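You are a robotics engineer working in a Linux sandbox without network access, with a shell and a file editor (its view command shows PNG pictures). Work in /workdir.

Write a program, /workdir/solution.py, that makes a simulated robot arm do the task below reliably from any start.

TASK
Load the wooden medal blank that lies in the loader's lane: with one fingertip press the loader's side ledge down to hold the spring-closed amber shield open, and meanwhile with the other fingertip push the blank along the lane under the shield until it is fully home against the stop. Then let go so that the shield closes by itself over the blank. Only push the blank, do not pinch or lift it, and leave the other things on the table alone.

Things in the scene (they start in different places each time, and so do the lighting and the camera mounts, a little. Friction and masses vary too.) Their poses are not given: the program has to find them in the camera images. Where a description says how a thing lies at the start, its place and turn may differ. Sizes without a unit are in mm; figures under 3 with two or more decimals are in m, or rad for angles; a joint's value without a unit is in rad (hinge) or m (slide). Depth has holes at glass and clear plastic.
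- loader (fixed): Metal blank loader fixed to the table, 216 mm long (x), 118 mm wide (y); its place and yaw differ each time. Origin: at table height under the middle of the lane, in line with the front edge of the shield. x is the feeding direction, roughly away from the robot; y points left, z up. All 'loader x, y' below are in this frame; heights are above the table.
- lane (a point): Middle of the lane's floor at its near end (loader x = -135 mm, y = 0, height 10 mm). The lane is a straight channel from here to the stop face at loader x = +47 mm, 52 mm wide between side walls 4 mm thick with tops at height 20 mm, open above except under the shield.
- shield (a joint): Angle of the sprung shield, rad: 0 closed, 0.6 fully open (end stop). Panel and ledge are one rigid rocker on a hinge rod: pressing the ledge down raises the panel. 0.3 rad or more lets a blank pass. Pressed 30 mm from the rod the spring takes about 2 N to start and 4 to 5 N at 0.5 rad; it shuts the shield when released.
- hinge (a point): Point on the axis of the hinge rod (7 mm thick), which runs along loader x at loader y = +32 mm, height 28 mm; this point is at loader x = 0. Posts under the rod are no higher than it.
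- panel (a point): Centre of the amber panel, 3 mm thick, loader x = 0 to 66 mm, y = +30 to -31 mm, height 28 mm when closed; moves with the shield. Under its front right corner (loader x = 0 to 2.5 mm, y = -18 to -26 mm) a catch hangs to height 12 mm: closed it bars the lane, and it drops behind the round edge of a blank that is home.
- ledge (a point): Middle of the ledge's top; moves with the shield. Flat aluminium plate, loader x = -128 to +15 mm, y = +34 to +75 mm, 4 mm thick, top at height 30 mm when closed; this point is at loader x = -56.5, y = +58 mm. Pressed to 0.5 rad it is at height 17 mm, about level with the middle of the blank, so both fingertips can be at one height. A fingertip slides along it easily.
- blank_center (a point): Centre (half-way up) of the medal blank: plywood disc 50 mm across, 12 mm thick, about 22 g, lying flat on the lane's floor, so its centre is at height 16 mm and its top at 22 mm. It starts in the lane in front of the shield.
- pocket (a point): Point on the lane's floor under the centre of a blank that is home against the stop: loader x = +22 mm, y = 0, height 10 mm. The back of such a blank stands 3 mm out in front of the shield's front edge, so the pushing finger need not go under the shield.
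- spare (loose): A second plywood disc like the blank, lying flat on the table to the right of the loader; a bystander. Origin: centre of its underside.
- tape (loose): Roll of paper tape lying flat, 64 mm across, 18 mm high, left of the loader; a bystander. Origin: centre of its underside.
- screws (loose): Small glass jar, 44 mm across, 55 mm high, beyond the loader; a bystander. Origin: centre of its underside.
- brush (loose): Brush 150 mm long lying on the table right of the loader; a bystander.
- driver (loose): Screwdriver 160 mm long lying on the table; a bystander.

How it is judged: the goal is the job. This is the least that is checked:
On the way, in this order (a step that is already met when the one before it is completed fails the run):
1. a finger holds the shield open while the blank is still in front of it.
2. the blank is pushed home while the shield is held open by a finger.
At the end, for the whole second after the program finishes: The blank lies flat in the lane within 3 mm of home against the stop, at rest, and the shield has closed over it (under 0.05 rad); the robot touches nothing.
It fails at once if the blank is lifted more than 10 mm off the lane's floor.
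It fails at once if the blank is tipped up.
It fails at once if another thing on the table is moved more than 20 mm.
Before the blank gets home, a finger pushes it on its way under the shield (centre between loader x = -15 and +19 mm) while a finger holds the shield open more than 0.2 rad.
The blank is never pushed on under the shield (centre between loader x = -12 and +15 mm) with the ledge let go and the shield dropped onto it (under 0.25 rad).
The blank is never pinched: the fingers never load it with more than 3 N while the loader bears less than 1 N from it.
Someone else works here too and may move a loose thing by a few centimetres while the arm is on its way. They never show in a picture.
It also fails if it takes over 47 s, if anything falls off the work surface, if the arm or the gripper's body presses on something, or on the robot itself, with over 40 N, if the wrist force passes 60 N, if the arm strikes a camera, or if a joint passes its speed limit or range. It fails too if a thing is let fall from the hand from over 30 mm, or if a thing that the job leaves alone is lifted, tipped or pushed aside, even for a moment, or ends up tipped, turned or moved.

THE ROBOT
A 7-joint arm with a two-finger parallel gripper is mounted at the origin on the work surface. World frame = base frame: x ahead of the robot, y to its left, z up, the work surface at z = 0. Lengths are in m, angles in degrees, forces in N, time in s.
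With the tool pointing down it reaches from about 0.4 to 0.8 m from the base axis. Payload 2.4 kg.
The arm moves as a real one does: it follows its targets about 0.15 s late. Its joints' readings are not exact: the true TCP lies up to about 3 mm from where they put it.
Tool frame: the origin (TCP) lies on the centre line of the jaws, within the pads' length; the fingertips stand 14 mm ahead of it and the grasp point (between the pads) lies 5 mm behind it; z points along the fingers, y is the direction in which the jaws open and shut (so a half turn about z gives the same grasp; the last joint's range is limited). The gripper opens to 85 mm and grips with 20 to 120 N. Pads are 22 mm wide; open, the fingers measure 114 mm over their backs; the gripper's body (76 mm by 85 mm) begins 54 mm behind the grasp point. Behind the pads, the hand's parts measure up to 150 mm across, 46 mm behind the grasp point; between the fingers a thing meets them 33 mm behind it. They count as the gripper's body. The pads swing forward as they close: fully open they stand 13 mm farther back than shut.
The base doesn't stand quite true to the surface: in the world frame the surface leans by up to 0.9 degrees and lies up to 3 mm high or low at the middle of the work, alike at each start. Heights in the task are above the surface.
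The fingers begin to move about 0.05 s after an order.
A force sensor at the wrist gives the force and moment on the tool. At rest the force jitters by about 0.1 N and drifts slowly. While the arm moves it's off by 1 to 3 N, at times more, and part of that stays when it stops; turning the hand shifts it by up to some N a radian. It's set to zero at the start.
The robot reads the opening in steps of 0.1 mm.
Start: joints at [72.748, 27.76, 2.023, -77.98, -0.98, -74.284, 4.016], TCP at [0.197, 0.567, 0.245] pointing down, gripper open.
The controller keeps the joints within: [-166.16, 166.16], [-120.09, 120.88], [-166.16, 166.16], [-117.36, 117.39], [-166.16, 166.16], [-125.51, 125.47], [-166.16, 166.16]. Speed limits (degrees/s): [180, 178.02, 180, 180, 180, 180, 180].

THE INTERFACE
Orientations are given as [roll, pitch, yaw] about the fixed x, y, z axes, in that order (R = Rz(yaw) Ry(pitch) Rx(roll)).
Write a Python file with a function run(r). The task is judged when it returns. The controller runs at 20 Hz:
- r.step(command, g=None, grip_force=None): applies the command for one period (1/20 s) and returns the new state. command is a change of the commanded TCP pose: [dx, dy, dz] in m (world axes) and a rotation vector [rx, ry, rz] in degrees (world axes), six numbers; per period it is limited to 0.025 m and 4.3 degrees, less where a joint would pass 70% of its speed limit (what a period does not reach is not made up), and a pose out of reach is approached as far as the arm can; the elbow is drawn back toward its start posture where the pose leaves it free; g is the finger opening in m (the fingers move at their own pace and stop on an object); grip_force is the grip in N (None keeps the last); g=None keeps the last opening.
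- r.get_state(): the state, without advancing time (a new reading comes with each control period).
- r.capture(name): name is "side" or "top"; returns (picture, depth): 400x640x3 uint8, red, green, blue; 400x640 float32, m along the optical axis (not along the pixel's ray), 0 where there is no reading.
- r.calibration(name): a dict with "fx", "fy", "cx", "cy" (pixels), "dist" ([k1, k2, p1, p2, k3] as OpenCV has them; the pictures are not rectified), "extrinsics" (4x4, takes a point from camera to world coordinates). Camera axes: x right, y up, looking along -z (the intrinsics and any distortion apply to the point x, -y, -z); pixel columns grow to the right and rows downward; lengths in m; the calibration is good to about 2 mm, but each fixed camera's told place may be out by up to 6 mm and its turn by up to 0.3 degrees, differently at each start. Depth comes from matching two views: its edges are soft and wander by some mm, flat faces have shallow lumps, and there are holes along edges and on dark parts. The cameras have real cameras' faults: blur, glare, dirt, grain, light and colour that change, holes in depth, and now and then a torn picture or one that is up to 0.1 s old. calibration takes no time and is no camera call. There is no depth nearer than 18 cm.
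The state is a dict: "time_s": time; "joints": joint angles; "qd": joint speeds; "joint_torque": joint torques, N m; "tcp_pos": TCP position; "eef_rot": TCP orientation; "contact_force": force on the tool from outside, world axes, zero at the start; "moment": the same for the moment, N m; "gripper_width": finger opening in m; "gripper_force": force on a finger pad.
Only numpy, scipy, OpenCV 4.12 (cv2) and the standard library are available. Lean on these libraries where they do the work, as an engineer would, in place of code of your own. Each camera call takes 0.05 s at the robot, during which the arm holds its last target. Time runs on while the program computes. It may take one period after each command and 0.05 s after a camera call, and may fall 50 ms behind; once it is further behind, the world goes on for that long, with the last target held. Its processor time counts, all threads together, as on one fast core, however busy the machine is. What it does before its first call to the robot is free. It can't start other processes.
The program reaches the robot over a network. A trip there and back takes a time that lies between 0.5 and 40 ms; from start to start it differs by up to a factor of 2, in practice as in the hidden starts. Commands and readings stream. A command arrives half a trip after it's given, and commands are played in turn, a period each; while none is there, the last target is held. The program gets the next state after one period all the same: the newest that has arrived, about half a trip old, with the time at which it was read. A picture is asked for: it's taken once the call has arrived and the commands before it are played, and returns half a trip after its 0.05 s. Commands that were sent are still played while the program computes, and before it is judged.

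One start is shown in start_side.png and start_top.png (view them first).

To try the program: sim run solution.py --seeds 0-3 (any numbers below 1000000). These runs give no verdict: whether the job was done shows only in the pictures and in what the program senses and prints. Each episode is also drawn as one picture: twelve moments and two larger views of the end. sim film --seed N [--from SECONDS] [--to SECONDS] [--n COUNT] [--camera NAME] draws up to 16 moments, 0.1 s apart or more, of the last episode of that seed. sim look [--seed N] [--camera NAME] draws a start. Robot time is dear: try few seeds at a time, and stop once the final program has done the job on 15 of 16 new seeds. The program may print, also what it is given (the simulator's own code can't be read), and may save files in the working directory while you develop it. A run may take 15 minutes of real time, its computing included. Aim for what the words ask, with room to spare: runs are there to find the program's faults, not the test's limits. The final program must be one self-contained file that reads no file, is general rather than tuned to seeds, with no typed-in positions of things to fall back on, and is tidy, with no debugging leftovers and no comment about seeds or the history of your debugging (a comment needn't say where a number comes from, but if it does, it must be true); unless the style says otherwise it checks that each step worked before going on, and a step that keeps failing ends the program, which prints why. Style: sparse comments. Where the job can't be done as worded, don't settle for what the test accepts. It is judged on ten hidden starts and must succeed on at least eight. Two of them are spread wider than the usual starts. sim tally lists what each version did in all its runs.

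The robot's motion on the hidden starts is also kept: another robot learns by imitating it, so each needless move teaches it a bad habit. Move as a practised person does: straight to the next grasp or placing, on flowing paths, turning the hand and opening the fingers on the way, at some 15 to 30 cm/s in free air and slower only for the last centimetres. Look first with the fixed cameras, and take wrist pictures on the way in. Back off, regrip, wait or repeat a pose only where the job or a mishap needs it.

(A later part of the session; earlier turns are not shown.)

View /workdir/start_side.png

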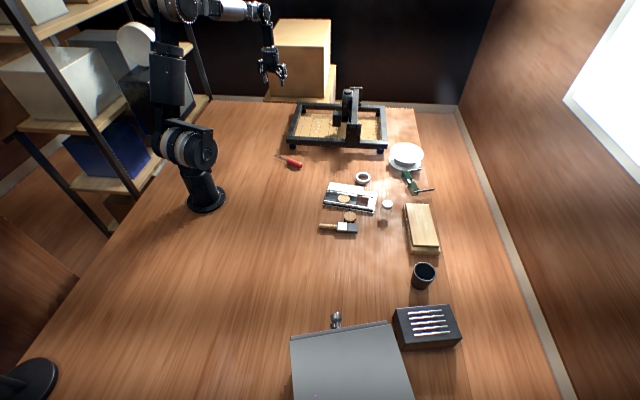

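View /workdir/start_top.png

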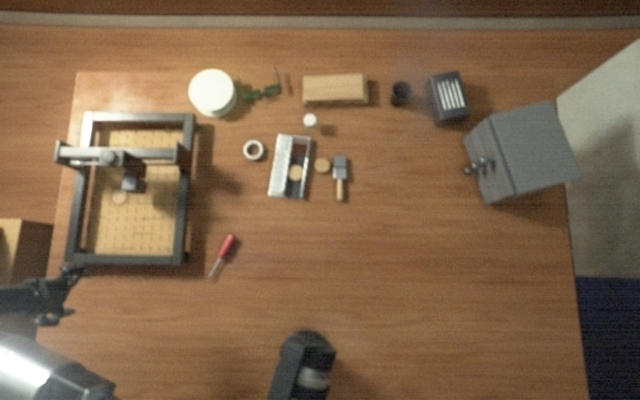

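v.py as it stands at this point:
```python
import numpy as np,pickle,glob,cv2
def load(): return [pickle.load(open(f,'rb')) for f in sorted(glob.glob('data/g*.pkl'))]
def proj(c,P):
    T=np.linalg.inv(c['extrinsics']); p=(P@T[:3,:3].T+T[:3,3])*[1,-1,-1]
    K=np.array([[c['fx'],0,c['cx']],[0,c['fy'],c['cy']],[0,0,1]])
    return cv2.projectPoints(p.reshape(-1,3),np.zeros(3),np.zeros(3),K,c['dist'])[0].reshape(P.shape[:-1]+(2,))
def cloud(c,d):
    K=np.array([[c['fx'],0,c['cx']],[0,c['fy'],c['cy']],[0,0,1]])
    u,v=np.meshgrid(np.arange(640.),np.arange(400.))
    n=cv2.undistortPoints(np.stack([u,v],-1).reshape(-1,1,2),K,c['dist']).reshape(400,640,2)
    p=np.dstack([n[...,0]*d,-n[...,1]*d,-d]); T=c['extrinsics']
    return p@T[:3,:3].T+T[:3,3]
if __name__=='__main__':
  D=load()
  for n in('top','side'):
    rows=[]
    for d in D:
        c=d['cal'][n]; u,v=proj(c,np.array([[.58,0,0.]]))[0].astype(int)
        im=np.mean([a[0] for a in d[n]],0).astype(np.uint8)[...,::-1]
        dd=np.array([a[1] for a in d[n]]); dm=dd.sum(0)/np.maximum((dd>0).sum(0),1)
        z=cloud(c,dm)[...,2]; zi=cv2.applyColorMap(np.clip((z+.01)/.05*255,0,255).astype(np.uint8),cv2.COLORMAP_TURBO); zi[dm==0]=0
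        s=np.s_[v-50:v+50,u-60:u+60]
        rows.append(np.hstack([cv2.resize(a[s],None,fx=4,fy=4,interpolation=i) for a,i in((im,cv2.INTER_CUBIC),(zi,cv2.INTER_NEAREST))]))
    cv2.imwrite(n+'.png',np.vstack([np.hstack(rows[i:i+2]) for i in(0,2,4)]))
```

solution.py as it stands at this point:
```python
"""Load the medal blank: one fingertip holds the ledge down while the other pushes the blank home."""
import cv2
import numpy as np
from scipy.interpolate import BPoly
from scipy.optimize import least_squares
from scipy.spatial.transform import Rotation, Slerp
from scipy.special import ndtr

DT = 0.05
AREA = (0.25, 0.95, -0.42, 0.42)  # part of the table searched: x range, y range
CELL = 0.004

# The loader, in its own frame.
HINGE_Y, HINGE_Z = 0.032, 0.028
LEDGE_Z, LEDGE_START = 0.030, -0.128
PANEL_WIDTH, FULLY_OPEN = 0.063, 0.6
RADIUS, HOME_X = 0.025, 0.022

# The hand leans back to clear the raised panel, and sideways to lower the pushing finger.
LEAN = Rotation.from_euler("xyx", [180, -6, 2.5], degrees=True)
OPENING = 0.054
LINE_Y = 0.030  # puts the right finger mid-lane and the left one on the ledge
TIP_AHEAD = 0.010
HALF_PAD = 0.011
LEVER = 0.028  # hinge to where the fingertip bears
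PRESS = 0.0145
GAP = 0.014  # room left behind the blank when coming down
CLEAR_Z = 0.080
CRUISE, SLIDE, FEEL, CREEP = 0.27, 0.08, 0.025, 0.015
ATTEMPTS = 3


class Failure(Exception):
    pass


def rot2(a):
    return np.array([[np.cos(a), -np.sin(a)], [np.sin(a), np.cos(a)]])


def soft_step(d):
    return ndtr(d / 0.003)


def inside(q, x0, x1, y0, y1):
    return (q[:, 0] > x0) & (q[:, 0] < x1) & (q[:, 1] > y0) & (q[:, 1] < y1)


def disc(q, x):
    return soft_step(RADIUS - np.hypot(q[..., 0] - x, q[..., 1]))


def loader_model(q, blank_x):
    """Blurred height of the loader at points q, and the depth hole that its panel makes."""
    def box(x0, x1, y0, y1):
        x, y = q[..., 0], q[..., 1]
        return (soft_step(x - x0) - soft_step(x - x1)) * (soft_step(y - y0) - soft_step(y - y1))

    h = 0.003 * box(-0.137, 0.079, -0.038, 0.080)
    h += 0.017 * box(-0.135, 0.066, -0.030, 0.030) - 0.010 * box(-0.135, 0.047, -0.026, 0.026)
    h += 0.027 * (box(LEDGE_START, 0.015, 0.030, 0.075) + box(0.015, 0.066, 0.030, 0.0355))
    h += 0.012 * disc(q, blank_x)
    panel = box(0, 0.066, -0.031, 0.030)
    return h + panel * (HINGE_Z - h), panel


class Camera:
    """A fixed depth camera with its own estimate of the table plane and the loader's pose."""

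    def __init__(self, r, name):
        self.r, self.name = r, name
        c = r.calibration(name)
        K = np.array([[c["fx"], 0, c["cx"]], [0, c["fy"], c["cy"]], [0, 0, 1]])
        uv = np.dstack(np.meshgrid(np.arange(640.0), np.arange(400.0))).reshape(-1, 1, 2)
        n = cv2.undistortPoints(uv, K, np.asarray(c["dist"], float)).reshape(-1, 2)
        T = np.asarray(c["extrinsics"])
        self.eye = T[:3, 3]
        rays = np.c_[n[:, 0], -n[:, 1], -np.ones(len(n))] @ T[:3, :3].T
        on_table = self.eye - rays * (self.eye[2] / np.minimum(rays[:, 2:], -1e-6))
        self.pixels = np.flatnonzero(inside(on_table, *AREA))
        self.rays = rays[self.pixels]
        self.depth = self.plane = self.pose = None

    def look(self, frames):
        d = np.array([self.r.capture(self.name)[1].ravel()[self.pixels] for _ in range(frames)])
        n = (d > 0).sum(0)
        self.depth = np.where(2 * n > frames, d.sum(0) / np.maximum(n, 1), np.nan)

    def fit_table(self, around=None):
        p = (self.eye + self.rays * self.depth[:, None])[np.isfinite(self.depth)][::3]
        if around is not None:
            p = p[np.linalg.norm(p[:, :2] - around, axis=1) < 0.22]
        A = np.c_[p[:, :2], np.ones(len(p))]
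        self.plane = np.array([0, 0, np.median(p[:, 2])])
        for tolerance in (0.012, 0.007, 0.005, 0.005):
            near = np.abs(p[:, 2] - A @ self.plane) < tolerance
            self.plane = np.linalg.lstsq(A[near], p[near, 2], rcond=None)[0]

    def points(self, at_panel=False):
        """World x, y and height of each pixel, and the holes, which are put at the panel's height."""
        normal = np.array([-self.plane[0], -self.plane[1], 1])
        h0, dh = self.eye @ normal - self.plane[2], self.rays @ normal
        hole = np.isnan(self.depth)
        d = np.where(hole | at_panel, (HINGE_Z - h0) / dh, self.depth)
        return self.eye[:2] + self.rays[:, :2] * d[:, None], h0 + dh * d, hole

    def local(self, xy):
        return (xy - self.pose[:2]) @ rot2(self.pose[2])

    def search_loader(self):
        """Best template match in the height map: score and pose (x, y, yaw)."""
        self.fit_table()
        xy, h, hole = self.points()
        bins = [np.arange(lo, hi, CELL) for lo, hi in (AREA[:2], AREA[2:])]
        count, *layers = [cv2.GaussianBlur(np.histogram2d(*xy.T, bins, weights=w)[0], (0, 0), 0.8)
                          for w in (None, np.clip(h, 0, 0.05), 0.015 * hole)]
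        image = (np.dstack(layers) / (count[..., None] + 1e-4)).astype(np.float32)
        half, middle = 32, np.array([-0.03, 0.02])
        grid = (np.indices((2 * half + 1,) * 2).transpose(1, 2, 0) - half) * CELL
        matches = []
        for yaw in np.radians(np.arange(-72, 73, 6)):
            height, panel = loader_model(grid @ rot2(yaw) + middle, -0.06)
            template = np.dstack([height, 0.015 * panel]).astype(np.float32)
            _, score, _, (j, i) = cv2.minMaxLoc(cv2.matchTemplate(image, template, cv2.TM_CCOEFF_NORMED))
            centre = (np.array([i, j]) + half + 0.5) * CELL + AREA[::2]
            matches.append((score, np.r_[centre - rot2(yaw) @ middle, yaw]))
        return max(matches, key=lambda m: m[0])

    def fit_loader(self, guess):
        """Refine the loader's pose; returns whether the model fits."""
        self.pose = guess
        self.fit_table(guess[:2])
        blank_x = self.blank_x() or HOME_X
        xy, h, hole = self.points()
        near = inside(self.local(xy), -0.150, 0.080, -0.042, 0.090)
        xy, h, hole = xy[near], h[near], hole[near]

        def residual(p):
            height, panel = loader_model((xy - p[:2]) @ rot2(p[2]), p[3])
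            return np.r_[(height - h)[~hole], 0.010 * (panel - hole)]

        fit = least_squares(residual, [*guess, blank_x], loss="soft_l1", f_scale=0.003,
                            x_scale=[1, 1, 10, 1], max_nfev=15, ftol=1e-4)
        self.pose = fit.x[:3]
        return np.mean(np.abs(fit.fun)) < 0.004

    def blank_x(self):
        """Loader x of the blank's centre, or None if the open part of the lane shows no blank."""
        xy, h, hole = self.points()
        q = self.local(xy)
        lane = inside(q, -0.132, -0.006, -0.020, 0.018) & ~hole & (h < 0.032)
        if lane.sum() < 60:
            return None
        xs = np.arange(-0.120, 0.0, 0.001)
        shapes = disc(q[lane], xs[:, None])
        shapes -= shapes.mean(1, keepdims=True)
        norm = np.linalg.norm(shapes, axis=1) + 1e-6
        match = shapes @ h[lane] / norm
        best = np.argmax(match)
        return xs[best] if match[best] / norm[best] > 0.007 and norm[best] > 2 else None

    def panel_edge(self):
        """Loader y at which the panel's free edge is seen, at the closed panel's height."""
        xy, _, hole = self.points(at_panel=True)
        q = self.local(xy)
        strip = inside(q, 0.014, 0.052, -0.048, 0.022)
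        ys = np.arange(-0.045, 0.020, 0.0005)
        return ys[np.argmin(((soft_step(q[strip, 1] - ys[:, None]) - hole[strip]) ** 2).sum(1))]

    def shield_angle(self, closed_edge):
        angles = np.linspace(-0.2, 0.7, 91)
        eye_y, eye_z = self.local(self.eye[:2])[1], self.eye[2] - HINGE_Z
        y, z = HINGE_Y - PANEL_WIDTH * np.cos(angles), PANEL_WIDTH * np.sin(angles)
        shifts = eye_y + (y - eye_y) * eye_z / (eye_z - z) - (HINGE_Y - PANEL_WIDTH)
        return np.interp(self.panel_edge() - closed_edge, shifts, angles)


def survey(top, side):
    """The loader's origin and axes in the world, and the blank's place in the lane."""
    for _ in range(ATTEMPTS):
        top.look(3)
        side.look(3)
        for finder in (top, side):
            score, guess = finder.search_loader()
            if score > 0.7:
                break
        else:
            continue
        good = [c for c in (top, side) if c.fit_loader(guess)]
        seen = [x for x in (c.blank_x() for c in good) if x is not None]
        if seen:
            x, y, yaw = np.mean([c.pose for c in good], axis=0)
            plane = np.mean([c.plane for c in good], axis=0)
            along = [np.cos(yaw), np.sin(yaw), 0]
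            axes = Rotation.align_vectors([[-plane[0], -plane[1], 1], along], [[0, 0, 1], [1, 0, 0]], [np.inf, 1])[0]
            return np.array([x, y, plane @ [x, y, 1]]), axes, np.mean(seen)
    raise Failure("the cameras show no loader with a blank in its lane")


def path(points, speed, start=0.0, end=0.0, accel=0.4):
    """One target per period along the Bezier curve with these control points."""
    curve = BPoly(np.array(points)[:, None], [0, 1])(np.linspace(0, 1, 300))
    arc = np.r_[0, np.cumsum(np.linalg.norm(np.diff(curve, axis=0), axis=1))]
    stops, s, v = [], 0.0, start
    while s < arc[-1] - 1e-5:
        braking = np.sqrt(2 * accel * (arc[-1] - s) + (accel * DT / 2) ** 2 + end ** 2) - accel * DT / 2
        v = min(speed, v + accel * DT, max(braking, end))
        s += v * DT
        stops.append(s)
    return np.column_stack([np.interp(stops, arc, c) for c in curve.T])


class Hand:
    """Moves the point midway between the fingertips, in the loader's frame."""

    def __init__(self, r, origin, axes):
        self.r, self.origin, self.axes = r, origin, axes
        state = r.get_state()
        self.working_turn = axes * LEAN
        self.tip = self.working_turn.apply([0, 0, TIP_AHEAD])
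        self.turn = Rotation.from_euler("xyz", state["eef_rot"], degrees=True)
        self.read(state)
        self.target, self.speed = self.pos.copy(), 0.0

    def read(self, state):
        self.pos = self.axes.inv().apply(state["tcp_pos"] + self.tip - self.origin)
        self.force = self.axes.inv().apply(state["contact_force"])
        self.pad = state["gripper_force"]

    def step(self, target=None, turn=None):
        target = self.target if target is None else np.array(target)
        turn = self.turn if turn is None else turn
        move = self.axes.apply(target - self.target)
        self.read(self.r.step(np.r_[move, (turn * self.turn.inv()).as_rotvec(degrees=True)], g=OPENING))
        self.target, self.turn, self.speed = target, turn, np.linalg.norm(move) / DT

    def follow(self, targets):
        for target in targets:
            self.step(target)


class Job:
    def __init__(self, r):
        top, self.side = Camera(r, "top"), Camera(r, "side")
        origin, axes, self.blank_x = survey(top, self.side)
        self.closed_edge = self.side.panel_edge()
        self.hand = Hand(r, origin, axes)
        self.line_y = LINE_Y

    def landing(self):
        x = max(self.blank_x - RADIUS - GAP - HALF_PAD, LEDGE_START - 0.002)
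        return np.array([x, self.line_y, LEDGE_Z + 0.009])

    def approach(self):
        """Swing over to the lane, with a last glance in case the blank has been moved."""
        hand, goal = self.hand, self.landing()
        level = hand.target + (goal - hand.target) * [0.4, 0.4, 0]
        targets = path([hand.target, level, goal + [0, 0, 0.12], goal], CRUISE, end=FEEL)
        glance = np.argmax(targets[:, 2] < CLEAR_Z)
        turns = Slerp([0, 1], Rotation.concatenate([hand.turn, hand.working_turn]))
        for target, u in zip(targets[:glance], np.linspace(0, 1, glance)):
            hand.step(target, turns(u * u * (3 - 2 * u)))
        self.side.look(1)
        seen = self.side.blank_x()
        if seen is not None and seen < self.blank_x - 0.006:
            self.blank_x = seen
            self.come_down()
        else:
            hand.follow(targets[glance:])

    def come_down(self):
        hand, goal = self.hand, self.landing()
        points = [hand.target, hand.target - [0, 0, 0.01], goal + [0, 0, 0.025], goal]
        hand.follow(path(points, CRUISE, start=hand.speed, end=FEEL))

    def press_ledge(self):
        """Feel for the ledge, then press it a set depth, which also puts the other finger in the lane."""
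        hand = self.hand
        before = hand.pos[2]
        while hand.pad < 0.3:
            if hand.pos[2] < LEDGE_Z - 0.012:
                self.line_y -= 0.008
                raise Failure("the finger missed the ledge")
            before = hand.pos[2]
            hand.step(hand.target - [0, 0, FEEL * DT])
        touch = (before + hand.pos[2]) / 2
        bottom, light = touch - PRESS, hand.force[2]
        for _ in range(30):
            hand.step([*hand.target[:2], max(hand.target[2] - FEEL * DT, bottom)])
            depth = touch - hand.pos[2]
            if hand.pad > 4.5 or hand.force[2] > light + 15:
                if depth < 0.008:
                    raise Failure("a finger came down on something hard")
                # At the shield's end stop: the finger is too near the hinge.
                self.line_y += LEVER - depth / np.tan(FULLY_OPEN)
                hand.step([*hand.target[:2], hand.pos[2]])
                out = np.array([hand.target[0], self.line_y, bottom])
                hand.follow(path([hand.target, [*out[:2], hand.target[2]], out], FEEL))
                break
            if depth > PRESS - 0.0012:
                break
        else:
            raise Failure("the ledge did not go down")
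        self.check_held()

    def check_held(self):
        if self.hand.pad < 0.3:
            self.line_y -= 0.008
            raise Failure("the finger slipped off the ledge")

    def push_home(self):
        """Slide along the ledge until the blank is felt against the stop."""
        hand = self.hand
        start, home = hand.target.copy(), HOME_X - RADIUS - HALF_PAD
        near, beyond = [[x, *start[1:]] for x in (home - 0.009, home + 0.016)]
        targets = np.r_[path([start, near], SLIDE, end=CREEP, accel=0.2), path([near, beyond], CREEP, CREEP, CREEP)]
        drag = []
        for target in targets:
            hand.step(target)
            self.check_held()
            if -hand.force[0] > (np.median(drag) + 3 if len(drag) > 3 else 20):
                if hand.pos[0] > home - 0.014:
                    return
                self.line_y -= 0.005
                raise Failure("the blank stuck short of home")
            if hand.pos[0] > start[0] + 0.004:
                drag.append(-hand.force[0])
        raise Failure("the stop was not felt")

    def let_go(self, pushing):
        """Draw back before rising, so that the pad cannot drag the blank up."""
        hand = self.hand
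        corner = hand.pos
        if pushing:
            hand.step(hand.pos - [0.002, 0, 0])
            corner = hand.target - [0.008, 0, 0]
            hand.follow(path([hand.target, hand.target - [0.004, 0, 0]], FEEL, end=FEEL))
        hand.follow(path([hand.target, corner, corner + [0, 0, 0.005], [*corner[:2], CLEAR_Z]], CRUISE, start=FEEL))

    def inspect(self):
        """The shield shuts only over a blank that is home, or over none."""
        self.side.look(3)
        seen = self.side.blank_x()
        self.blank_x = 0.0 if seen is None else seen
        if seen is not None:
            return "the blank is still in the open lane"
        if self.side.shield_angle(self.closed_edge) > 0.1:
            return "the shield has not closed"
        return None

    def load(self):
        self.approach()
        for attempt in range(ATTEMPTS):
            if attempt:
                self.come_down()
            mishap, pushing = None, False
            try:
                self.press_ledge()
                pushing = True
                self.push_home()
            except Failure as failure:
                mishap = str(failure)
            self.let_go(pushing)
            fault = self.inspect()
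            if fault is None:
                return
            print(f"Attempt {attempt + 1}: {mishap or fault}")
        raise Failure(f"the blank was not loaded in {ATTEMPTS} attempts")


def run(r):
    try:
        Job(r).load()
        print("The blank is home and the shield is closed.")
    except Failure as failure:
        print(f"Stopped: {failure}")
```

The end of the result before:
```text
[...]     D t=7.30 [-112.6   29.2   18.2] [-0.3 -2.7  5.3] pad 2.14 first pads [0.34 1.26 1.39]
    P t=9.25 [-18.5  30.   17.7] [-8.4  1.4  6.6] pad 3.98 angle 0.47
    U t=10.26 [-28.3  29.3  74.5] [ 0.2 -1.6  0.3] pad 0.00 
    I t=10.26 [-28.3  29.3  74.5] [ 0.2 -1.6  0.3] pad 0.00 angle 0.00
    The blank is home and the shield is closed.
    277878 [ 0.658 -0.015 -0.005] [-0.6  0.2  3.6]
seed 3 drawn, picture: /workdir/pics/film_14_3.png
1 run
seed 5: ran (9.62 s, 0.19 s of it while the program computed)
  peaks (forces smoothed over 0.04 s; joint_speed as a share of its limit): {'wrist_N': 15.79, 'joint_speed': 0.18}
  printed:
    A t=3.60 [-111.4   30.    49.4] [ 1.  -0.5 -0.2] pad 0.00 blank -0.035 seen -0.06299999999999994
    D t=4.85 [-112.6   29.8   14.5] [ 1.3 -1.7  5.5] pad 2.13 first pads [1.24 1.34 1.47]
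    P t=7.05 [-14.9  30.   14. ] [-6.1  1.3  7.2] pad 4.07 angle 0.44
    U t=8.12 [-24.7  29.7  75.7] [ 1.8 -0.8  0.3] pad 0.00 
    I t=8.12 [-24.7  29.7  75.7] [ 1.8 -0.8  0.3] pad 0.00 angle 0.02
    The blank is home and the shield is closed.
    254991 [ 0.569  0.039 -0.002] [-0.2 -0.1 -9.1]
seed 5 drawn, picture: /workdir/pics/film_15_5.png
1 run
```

```bash
cd /workdir; python - <<'E'
s=open('solution.py').read()
def rep(a,b):
    global s
    assert s.count(a)==1,a
    s=s.replace(a,b)
rep('''        self.blank_x = 0.0 if seen is None else seen
        if seen is not None:
            return "the blank is still in the open lane"
''','''        if seen is not None:
            self.blank_x = seen
            return "the blank is still in the open lane"
        if not pushed:
            return "the blank is not to be seen"
        self.blank_x = 0.0  # hidden, so at least half under the shield
''')
rep("def inspect(self):","def inspect(self, pushed):")
rep("self.inspect()","self.inspect(pushed)")
s=s.replace("mishap, pushing =","mishap, pushed =").replace("pushing = True","pushed = True").replace("let_go(pushing)","let_go(pushed)").replace("let_go(self, pushing)","let_go(self, pushed)").replace("if pushing:","if pushed:")
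open('solution.py','w').write(s)
E
cat > t5.py <<'E'
import solution; from solution import *; from v import load,cloud; import copy
np.set_printoptions(precision=1,suppress=True,linewidth=150)
ls=solution.least_squares; last=[]
def L(*a,**k): f=ls(*a,**k); last.append(np.mean(np.abs(f.fun))*1e3); return f
solution.least_squares=L
class R:
    def __init__(s,d): s.d=d; s.i=0
    def calibration(s,n): return s.d['cal'][n]
    def capture(s,n): s.i+=1; return s.d[n][s.i%len(s.d[n])]
for d in load():
    r=R(d); t,s=Camera(r,'top'),Camera(r,'side'); last.clear(); o,a,b=survey(t,s); print('res',np.array(last))
    for n,c in(('side',s),('top',t)):
        e=copy.deepcopy(d)
        for im,dep in e[n]:
            P=cloud(d['cal'][n],dep).reshape(-1,3); q=c.local(P[:,:2]); dep.ravel()[inside(q,-.135,.02,.028,.08)&(P[:,2]>.015)]=0
        r=R(e); last.clear(); o2,a2,b2=survey(Camera(r,'top'),Camera(r,'side')); print('  ledge all glare in',n,(o2-o)*1e3,np.degrees((a2*a.inv()).magnitude()).round(1),round((b2-b)*1e3,1),np.array(last))
E
python t5.py
```

```text
res [1.3 2.3]
  ledge all glare in side [ 0.1  0.1 -0. ] 0.1 0.0 [1.3 2.7]
  ledge all glare in top [ 0.6  0.1 -0. ] 0.0 -1.0 [2.5 2.3]
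res [1.2 2. ]
  ledge all glare in side [ 0.1 -0.1 -0. ] 0.1 0.0 [1.2 2.9]
  ledge all glare in top [ 0.6 -0.2  0. ] 0.1 -0.5 [2.5 2. ]
res [1.3 2.4]
  ledge all glare in side [ 0.7 -0.5  0. ] 0.1 -1.0 [1.3 3.1]
  ledge all glare in top [ 0.5 -0.3 -0. ] 0.2 -0.5 [2.6 2.4]
res [1.1 1.9]
  ledge all glare in side [0.2 0.  0. ] 0.2 -0.5 [1.1 3.2]
  ledge all glare in top [0.5 0.2 0. ] 0.0 -0.5 [2.5 1.9]
res [1.4 2.6]
  ledge all glare in side [ 0.3 -0.   0. ] 0.0 -0.5 [1.4 3.1]
  ledge all glare in top [ 0.2  0.  -0. ] 0.1 -0.5 [2.4 2.6]
res [1.5 2.1]
  ledge all glare in side [ 0.5 -0.4 -0. ] 0.4 -1.0 [1.5 3.1]
  ledge all glare in top [ 0.3  0.1 -0. ] 0.0 -0.5 [2.7 2.1]
```

```bash
cd /workdir; sim run solution.py --seeds 100-107
```

```text
seed 100: ran (9.21 s, 0.17 s of it while the program computed)
  peaks (forces smoothed over 0.04 s; joint_speed as a share of its limit): {'wrist_N': 15.23, 'joint_speed': 0.19}
  printed:
    The blank is home and the shield is closed.
seed 101: ran (9.52 s, 0.15 s of it while the program computed)
  peaks (forces smoothed over 0.04 s; joint_speed as a share of its limit): {'wrist_N': 15.39, 'joint_speed': 0.17}
  printed:
    The blank is home and the shield is closed.
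seed 102: ran (9.4 s, 0.15 s of it while the program computed)
  peaks (forces smoothed over 0.04 s; joint_speed as a share of its limit): {'wrist_N': 13.25, 'joint_speed': 0.19}
  printed:
    The blank is home and the shield is closed.
seed 103: ran (9.77 s, 0.14 s of it while the program computed)
  peaks (forces smoothed over 0.04 s; joint_speed as a share of its limit): {'wrist_N': 9.97, 'joint_speed': 0.23}
  printed:
    The blank is home and the shield is closed.
seed 104: ran (9.77 s, 0.15 s of it while the program computed)
  peaks (forces smoothed over 0.04 s; joint_speed as a share of its limit): {'wrist_N': 13.53, 'joint_speed': 0.18}
  printed:
    The blank is home and the shield is closed.
seed 105: ran (8.89 s, 0.21 s of it while the program computed)
  peaks (forces smoothed over 0.04 s; joint_speed as a share of its limit): {'wrist_N': 13.3, 'joint_speed': 0.15}
  printed:
    The blank is home and the shield is closed.
seed 106: ran (9.41 s, 0.18 s of it while the program computed)
  peaks (forces smoothed over 0.04 s; joint_speed as a share of its limit): {'wrist_N': 15.89, 'joint_speed': 0.2}
  printed:
    The blank is home and the shield is closed.
seed 107: ran (10.05 s, 0.16 s of it while the program computed)
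  peaks (forces smoothed over 0.04 s; joint_speed as a share of its limit): {'wrist_N': 15.95, 'joint_speed': 0.21}
  printed:
    The blank is home and the shield is closed.
seed 100 drawn, picture: /workdir/pics/film_23_100.png
seed 101 drawn, picture: /workdir/pics/film_23_101.png
seed 102 drawn, picture: /workdir/pics/film_23_102.png
seed 103 drawn, picture: /workdir/pics/film_23_103.png
seed 104 drawn, picture: /workdir/pics/film_23_104.png
seed 105 drawn, picture: /workdir/pics/film_23_105.png
seed 106 drawn, picture: /workdir/pics/film_23_106.png
seed 107 drawn, picture: /workdir/pics/film_23_107.png
8 run
```

```bash
cd /workdir; cat > ends.py <<'E'
import cv2,sys,numpy as np
T=[]
for f in sys.argv[1:]:
    im=cv2.imread(f); e=im[675:,600:]; c=cv2.resize(e[195:315,270:420],None,fx=3,fy=3,interpolation=cv2.INTER_CUBIC)
    s=cv2.resize(im[:225,:300][97:157,135:210],(450,360),interpolation=cv2.INTER_CUBIC)
    cv2.putText(s,f[-7:-4],(5,25),0,.8,(0,255,0),2); T.append(np.hstack([s,c]))
cv2.imwrite('a.png',np.vstack([np.hstack(T[i:i+2]) for i in range(0,len(T),2)]))
E
python ends.py pics/film_23_10?.png
```

View /workdir/a.png

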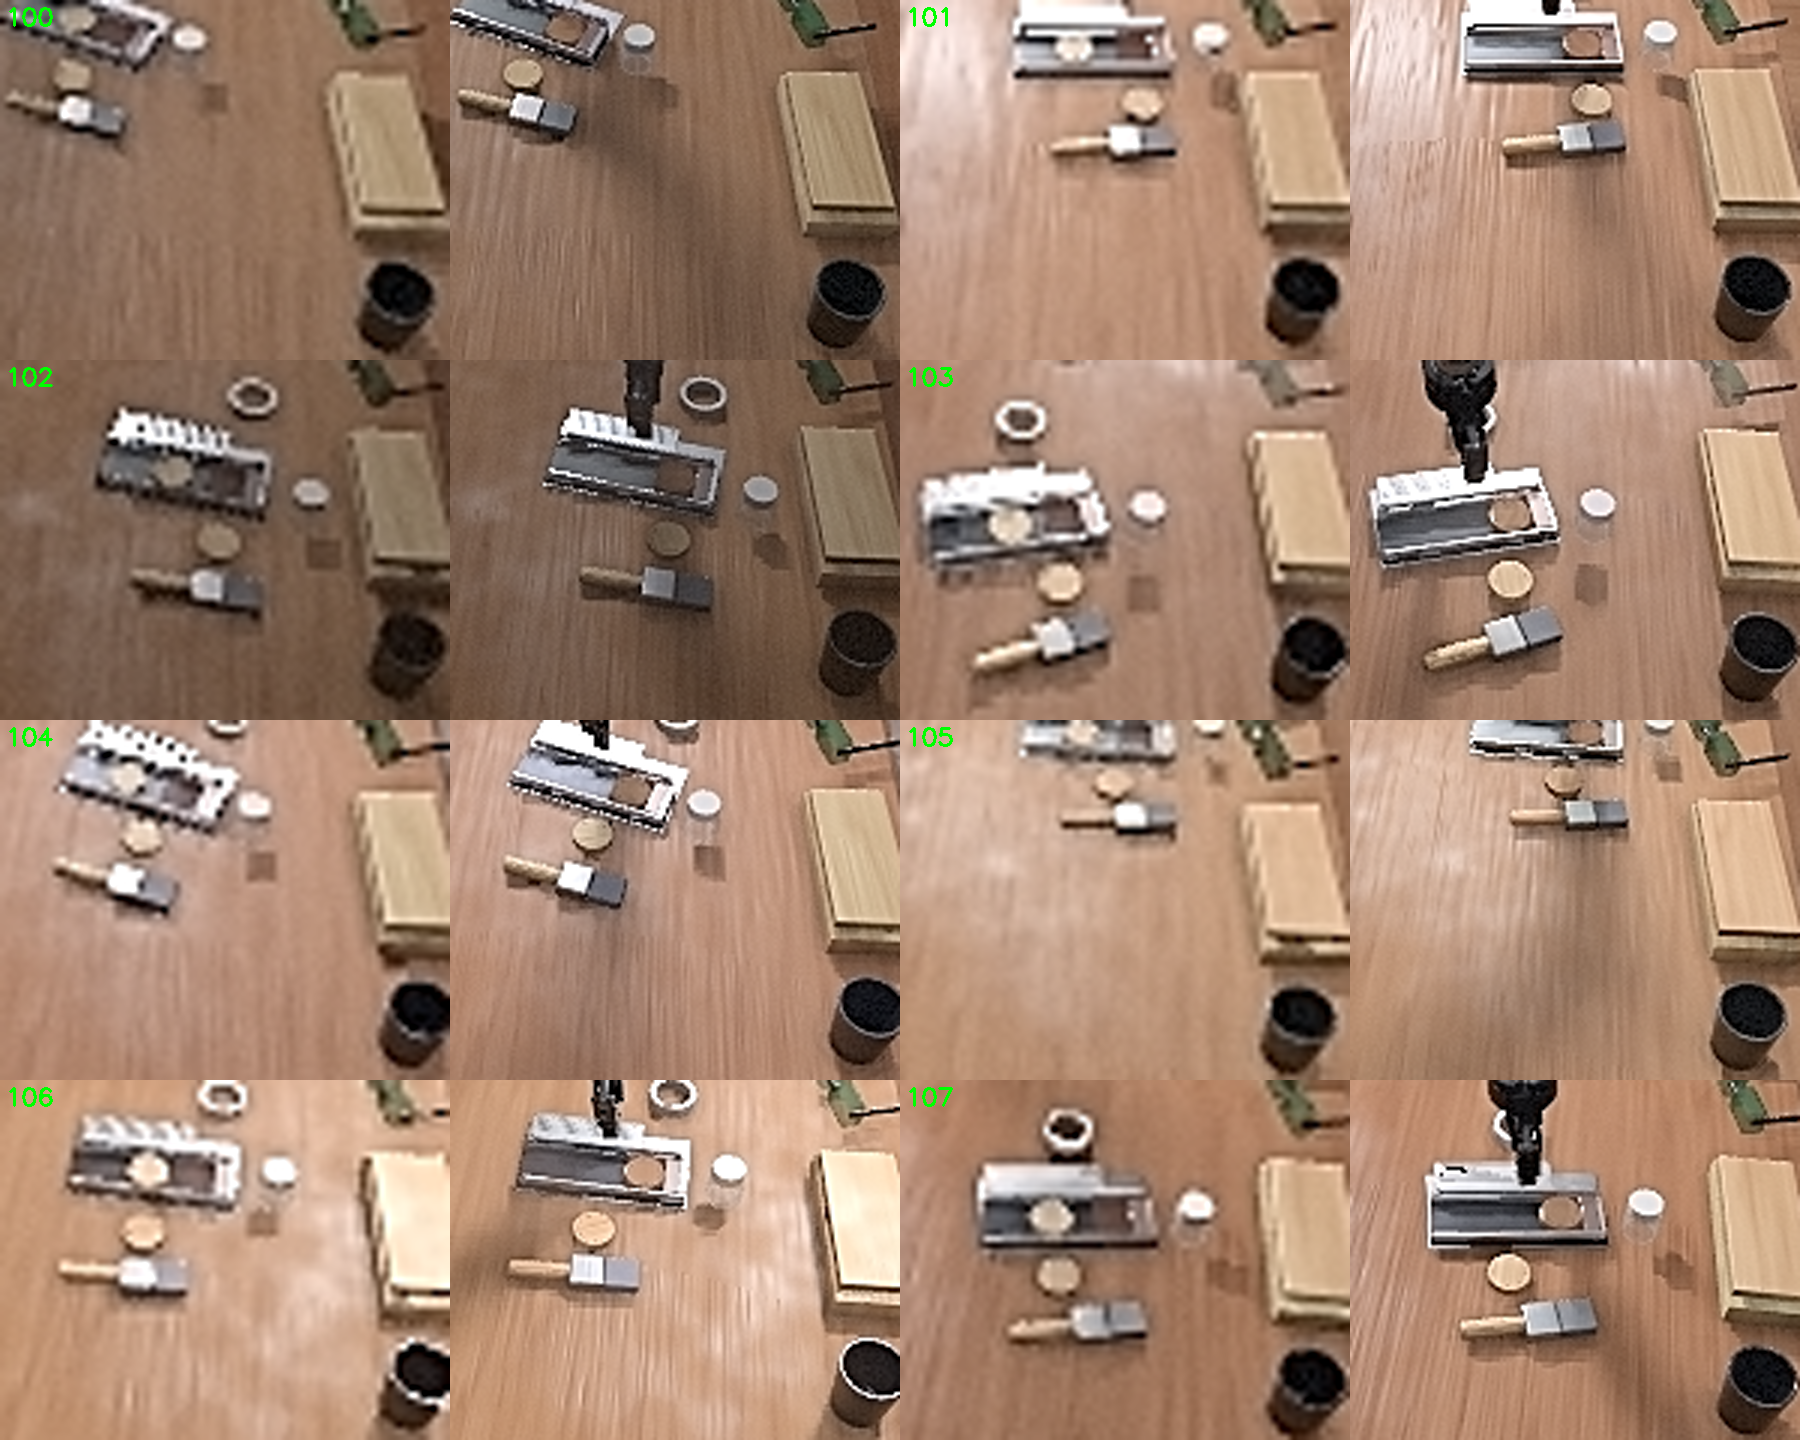

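```bash
cd /workdir; sim run solution.py --seeds 108-115 | grep -v drawn; sed -i 's/195:315,270:420/155:275,270:420/; s/97:157/77:137/' ends.py; python ends.py pics/film_23_100.png pics/film_23_105.png $(ls pics/film_*_10[89].png pics/film_*_11?.png); sim tally
```

View /workdir/a.png

```text
seed 108: ran (9.44 s, 0.17 s of it while the program computed)
  peaks (forces smoothed over 0.04 s; joint_speed as a share of its limit): {'wrist_N': 14.13, 'joint_speed': 0.19}
  printed:
    The blank is home and the shield is closed.
seed 109: ran (9.24 s, 0.17 s of it while the program computed)
  peaks (forces smoothed over 0.04 s; joint_speed as a share of its limit): {'wrist_N': 13.76, 'joint_speed': 0.17}
  printed:
    The blank is home and the shield is closed.
seed 110: ran (10.18 s, 0.16 s of it while the program computed)
  peaks (forces smoothed over 0.04 s; joint_speed as a share of its limit): {'wrist_N': 14.42, 'joint_speed': 0.23}
  printed:
    The blank is home and the shield is closed.
seed 111: ran (9.9 s, 0.17 s of it while the program computed)
  peaks (forces smoothed over 0.04 s; joint_speed as a share of its limit): {'wrist_N': 16.44, 'joint_speed': 0.23}
  printed:
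    The blank is home and the shield is closed.
seed 112: ran (9.29 s, 0.18 s of it while the program computed)
  peaks (forces smoothed over 0.04 s; joint_speed as a share of its limit): {'wrist_N': 12.07, 'joint_speed': 0.17}
  printed:
    The blank is home and the shield is closed.
seed 113: ran (9.37 s, 0.17 s of it while the program computed)
  peaks (forces smoothed over 0.04 s; joint_speed as a share of its limit): {'wrist_N': 16.62, 'joint_speed': 0.2}
  printed:
    The blank is home and the shield is closed.
seed 114: ran (10.12 s, 0.17 s of it while the program computed)
  peaks (forces smoothed over 0.04 s; joint_speed as a share of its limit): {'wrist_N': 14.04, 'joint_speed': 0.21}
  printed:
    The blank is home and the shield is closed.
seed 115: ran (10.27 s, 0.18 s of it while the program computed)
  peaks (forces smoothed over 0.04 s; joint_speed as a share of its limit): {'wrist_N': 15.13, 'joint_speed': 0.21}
  printed:
    The blank is home and the shield is closed.
8 run
version 1, grab.py: 6 runs, on seeds 0-5; peak wrist force 0 N, highest fall 0 mm, largest shift of a thing to be left alone 0 mm
version 2, e1.py: 1 runs, on seeds 0; peak wrist force 11 N, highest fall 0 mm, largest shift of a thing to be left alone 0 mm
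version 3, dev.py: 4 runs, on seeds 1-4; peak wrist force 17 N, highest fall 0 mm, largest shift of a thing to be left alone 0 mm
version 4, inA.py: 1 runs, on seeds 4; peak wrist force 20 N, highest fall 0 mm, largest shift of a thing to be left alone 0 mm
version 5, inB.py: 1 runs, on seeds 2; peak wrist force 12 N, highest fall 0 mm, largest shift of a thing to be left alone 0 mm
version 6, inC.py: 1 runs, on seeds 3; peak wrist force 32 N, highest fall 0 mm, largest shift of a thing to be left alone 0 mm
version 7, inD.py: 1 runs, on seeds 5; peak wrist force 16 N, highest fall 0 mm, largest shift of a thing to be left alone 0 mm
version 8, solution.py as it stands: 16 runs, on seeds 100-115; peak wrist force 17 N, highest fall 0 mm, largest shift of a thing to be left alone 0 mm
```

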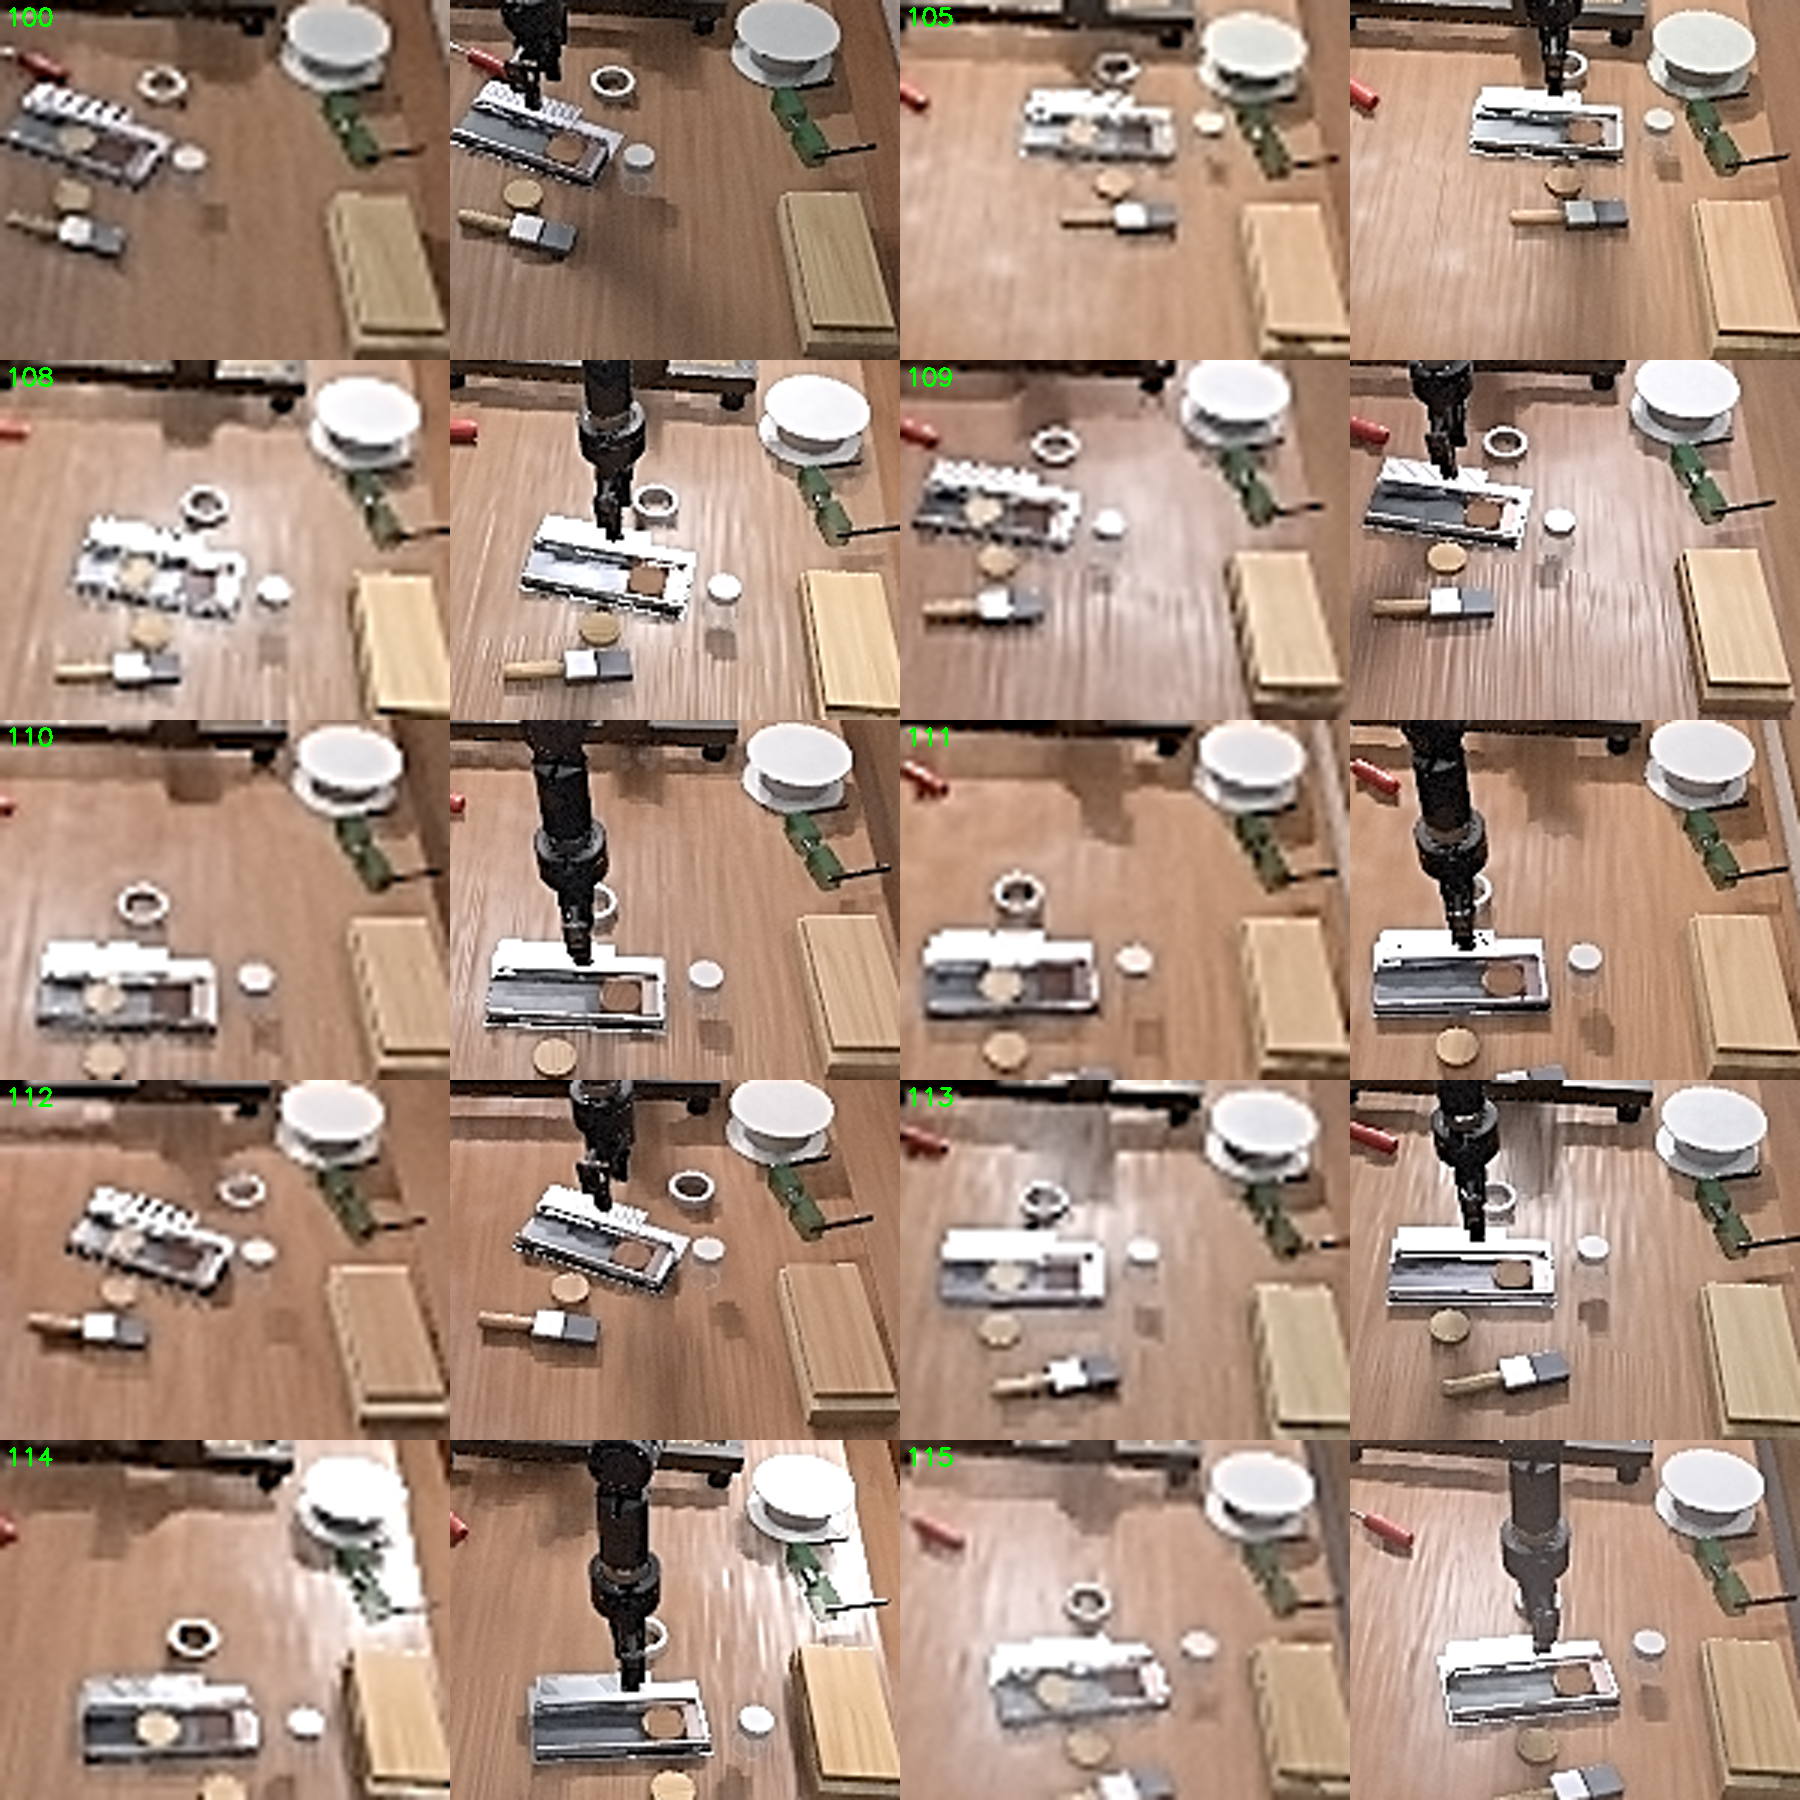

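```bash
cd /workdir; mkdir -p scratch; mv data dev.py devtail.py e1.py ends.py grab.py in?.py per.py pl.py t?.py v.py v?.py a.png b.png top.png side.png scratch/; rm -rf __pycache__; ls; sed -n '/^class Job/,$p' solution.py
```

```text
pics
scratch
solution.py
start_side.png
start_top.png
class Job:
    def __init__(self, r):
        top, self.side = Camera(r, "top"), Camera(r, "side")
        origin, axes, self.blank_x = survey(top, self.side)
        self.closed_edge = self.side.panel_edge()
        self.hand = Hand(r, origin, axes)
        self.line_y = LINE_Y

    def landing(self):
        x = max(self.blank_x - RADIUS - GAP - HALF_PAD, LEDGE_START - 0.002)
        return np.array([x, self.line_y, LEDGE_Z + 0.009])

    def approach(self):
        """Swing over to the lane, with a last glance in case the blank has been moved."""
        hand, goal = self.hand, self.landing()
        level = hand.target + (goal - hand.target) * [0.4, 0.4, 0]
        targets = path([hand.target, level, goal + [0, 0, 0.12], goal], CRUISE, end=FEEL)
        glance = np.argmax(targets[:, 2] < CLEAR_Z)
        turns = Slerp([0, 1], Rotation.concatenate([hand.turn, hand.working_turn]))
        for target, u in zip(targets[:glance], np.linspace(0, 1, glance)):
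            hand.step(target, turns(u * u * (3 - 2 * u)))
        self.side.look(1)
        seen = self.side.blank_x()
        if seen is not None and seen < self.blank_x - 0.006:
            self.blank_x = seen
            self.come_down()
        else:
            hand.follow(targets[glance:])

    def come_down(self):
        hand, goal = self.hand, self.landing()
        points = [hand.target, hand.target - [0, 0, 0.01], goal + [0, 0, 0.025], goal]
        hand.follow(path(points, CRUISE, start=hand.speed, end=FEEL))

    def press_ledge(self):
        """Feel for the ledge, then press it a set depth, which also puts the other finger in the lane."""
        hand = self.hand
        before = hand.pos[2]
        while hand.pad < 0.3:
            if hand.pos[2] < LEDGE_Z - 0.012:
                self.line_y -= 0.008
                raise Failure("the finger missed the ledge")
            before = hand.pos[2]
            hand.step(hand.target - [0, 0, FEEL * DT])
        touch = (before + hand.pos[2]) / 2
        bottom, light = touch - PRESS, hand.force[2]
        for _ in range(30):
            hand.step([*hand.target[:2], max(hand.target[2] - FEEL * DT, bottom)])
            depth = touch - hand.pos[2]
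            if hand.pad > 4.5 or hand.force[2] > light + 15:
                if depth < 0.008:
                    raise Failure("a finger came down on something hard")
                # At the shield's end stop: the finger is too near the hinge.
                self.line_y += LEVER - depth / np.tan(FULLY_OPEN)
                hand.step([*hand.target[:2], hand.pos[2]])
                out = np.array([hand.target[0], self.line_y, bottom])
                hand.follow(path([hand.target, [*out[:2], hand.target[2]], out], FEEL))
                break
            if depth > PRESS - 0.0012:
                break
        else:
            raise Failure("the ledge did not go down")
        self.check_held()

    def check_held(self):
        if self.hand.pad < 0.3:
            self.line_y -= 0.008
            raise Failure("the finger slipped off the ledge")

    def push_home(self):
        """Slide along the ledge until the blank is felt against the stop."""
        hand = self.hand
        start, home = hand.target.copy(), HOME_X - RADIUS - HALF_PAD
        near, beyond = [[x, *start[1:]] for x in (home - 0.009, home + 0.016)]
        targets = np.r_[path([start, near], SLIDE, end=CREEP, accel=0.2), path([near, beyond], CREEP, CREEP, CREEP)]
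        drag = []
        for target in targets:
            hand.step(target)
            self.check_held()
            if -hand.force[0] > (np.median(drag) + 3 if len(drag) > 3 else 20):
                if hand.pos[0] > home - 0.014:
                    return
                self.line_y -= 0.005
                raise Failure("the blank stuck short of home")
            if hand.pos[0] > start[0] + 0.004:
                drag.append(-hand.force[0])
        raise Failure("the stop was not felt")

    def let_go(self, pushed):
        """Draw back before rising, so that the pad cannot drag the blank up."""
        hand = self.hand
        corner = hand.pos
        if pushed:
            hand.step(hand.pos - [0.002, 0, 0])
            corner = hand.target - [0.008, 0, 0]
            hand.follow(path([hand.target, hand.target - [0.004, 0, 0]], FEEL, end=FEEL))
        hand.follow(path([hand.target, corner, corner + [0, 0, 0.005], [*corner[:2], CLEAR_Z]], CRUISE, start=FEEL))

    def inspect(self, pushed):
        """The shield shuts only over a blank that is home, or over none."""
        self.side.look(3)
        seen = self.side.blank_x()
        if seen is not None:
            self.blank_x = seen
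            return "the blank is still in the open lane"
        if not pushed:
            return "the blank is not to be seen"
        self.blank_x = 0.0  # hidden, so at least half under the shield
        if self.side.shield_angle(self.closed_edge) > 0.1:
            return "the shield has not closed"
        return None

    def load(self):
        self.approach()
        for attempt in range(ATTEMPTS):
            if attempt:
                self.come_down()
            mishap, pushed = None, False
            try:
                self.press_ledge()
                pushed = True
                self.push_home()
            except Failure as failure:
                mishap = str(failure)
            self.let_go(pushed)
            fault = self.inspect(pushed)
            if fault is None:
                return
            print(f"Attempt {attempt + 1}: {mishap or fault}")
        raise Failure(f"the blank was not loaded in {ATTEMPTS} attempts")


def run(r):
    try:
        Job(r).load()
        print("The blank is home and the shield is closed.")
    except Failure as failure:
        print(f"Stopped: {failure}")
```

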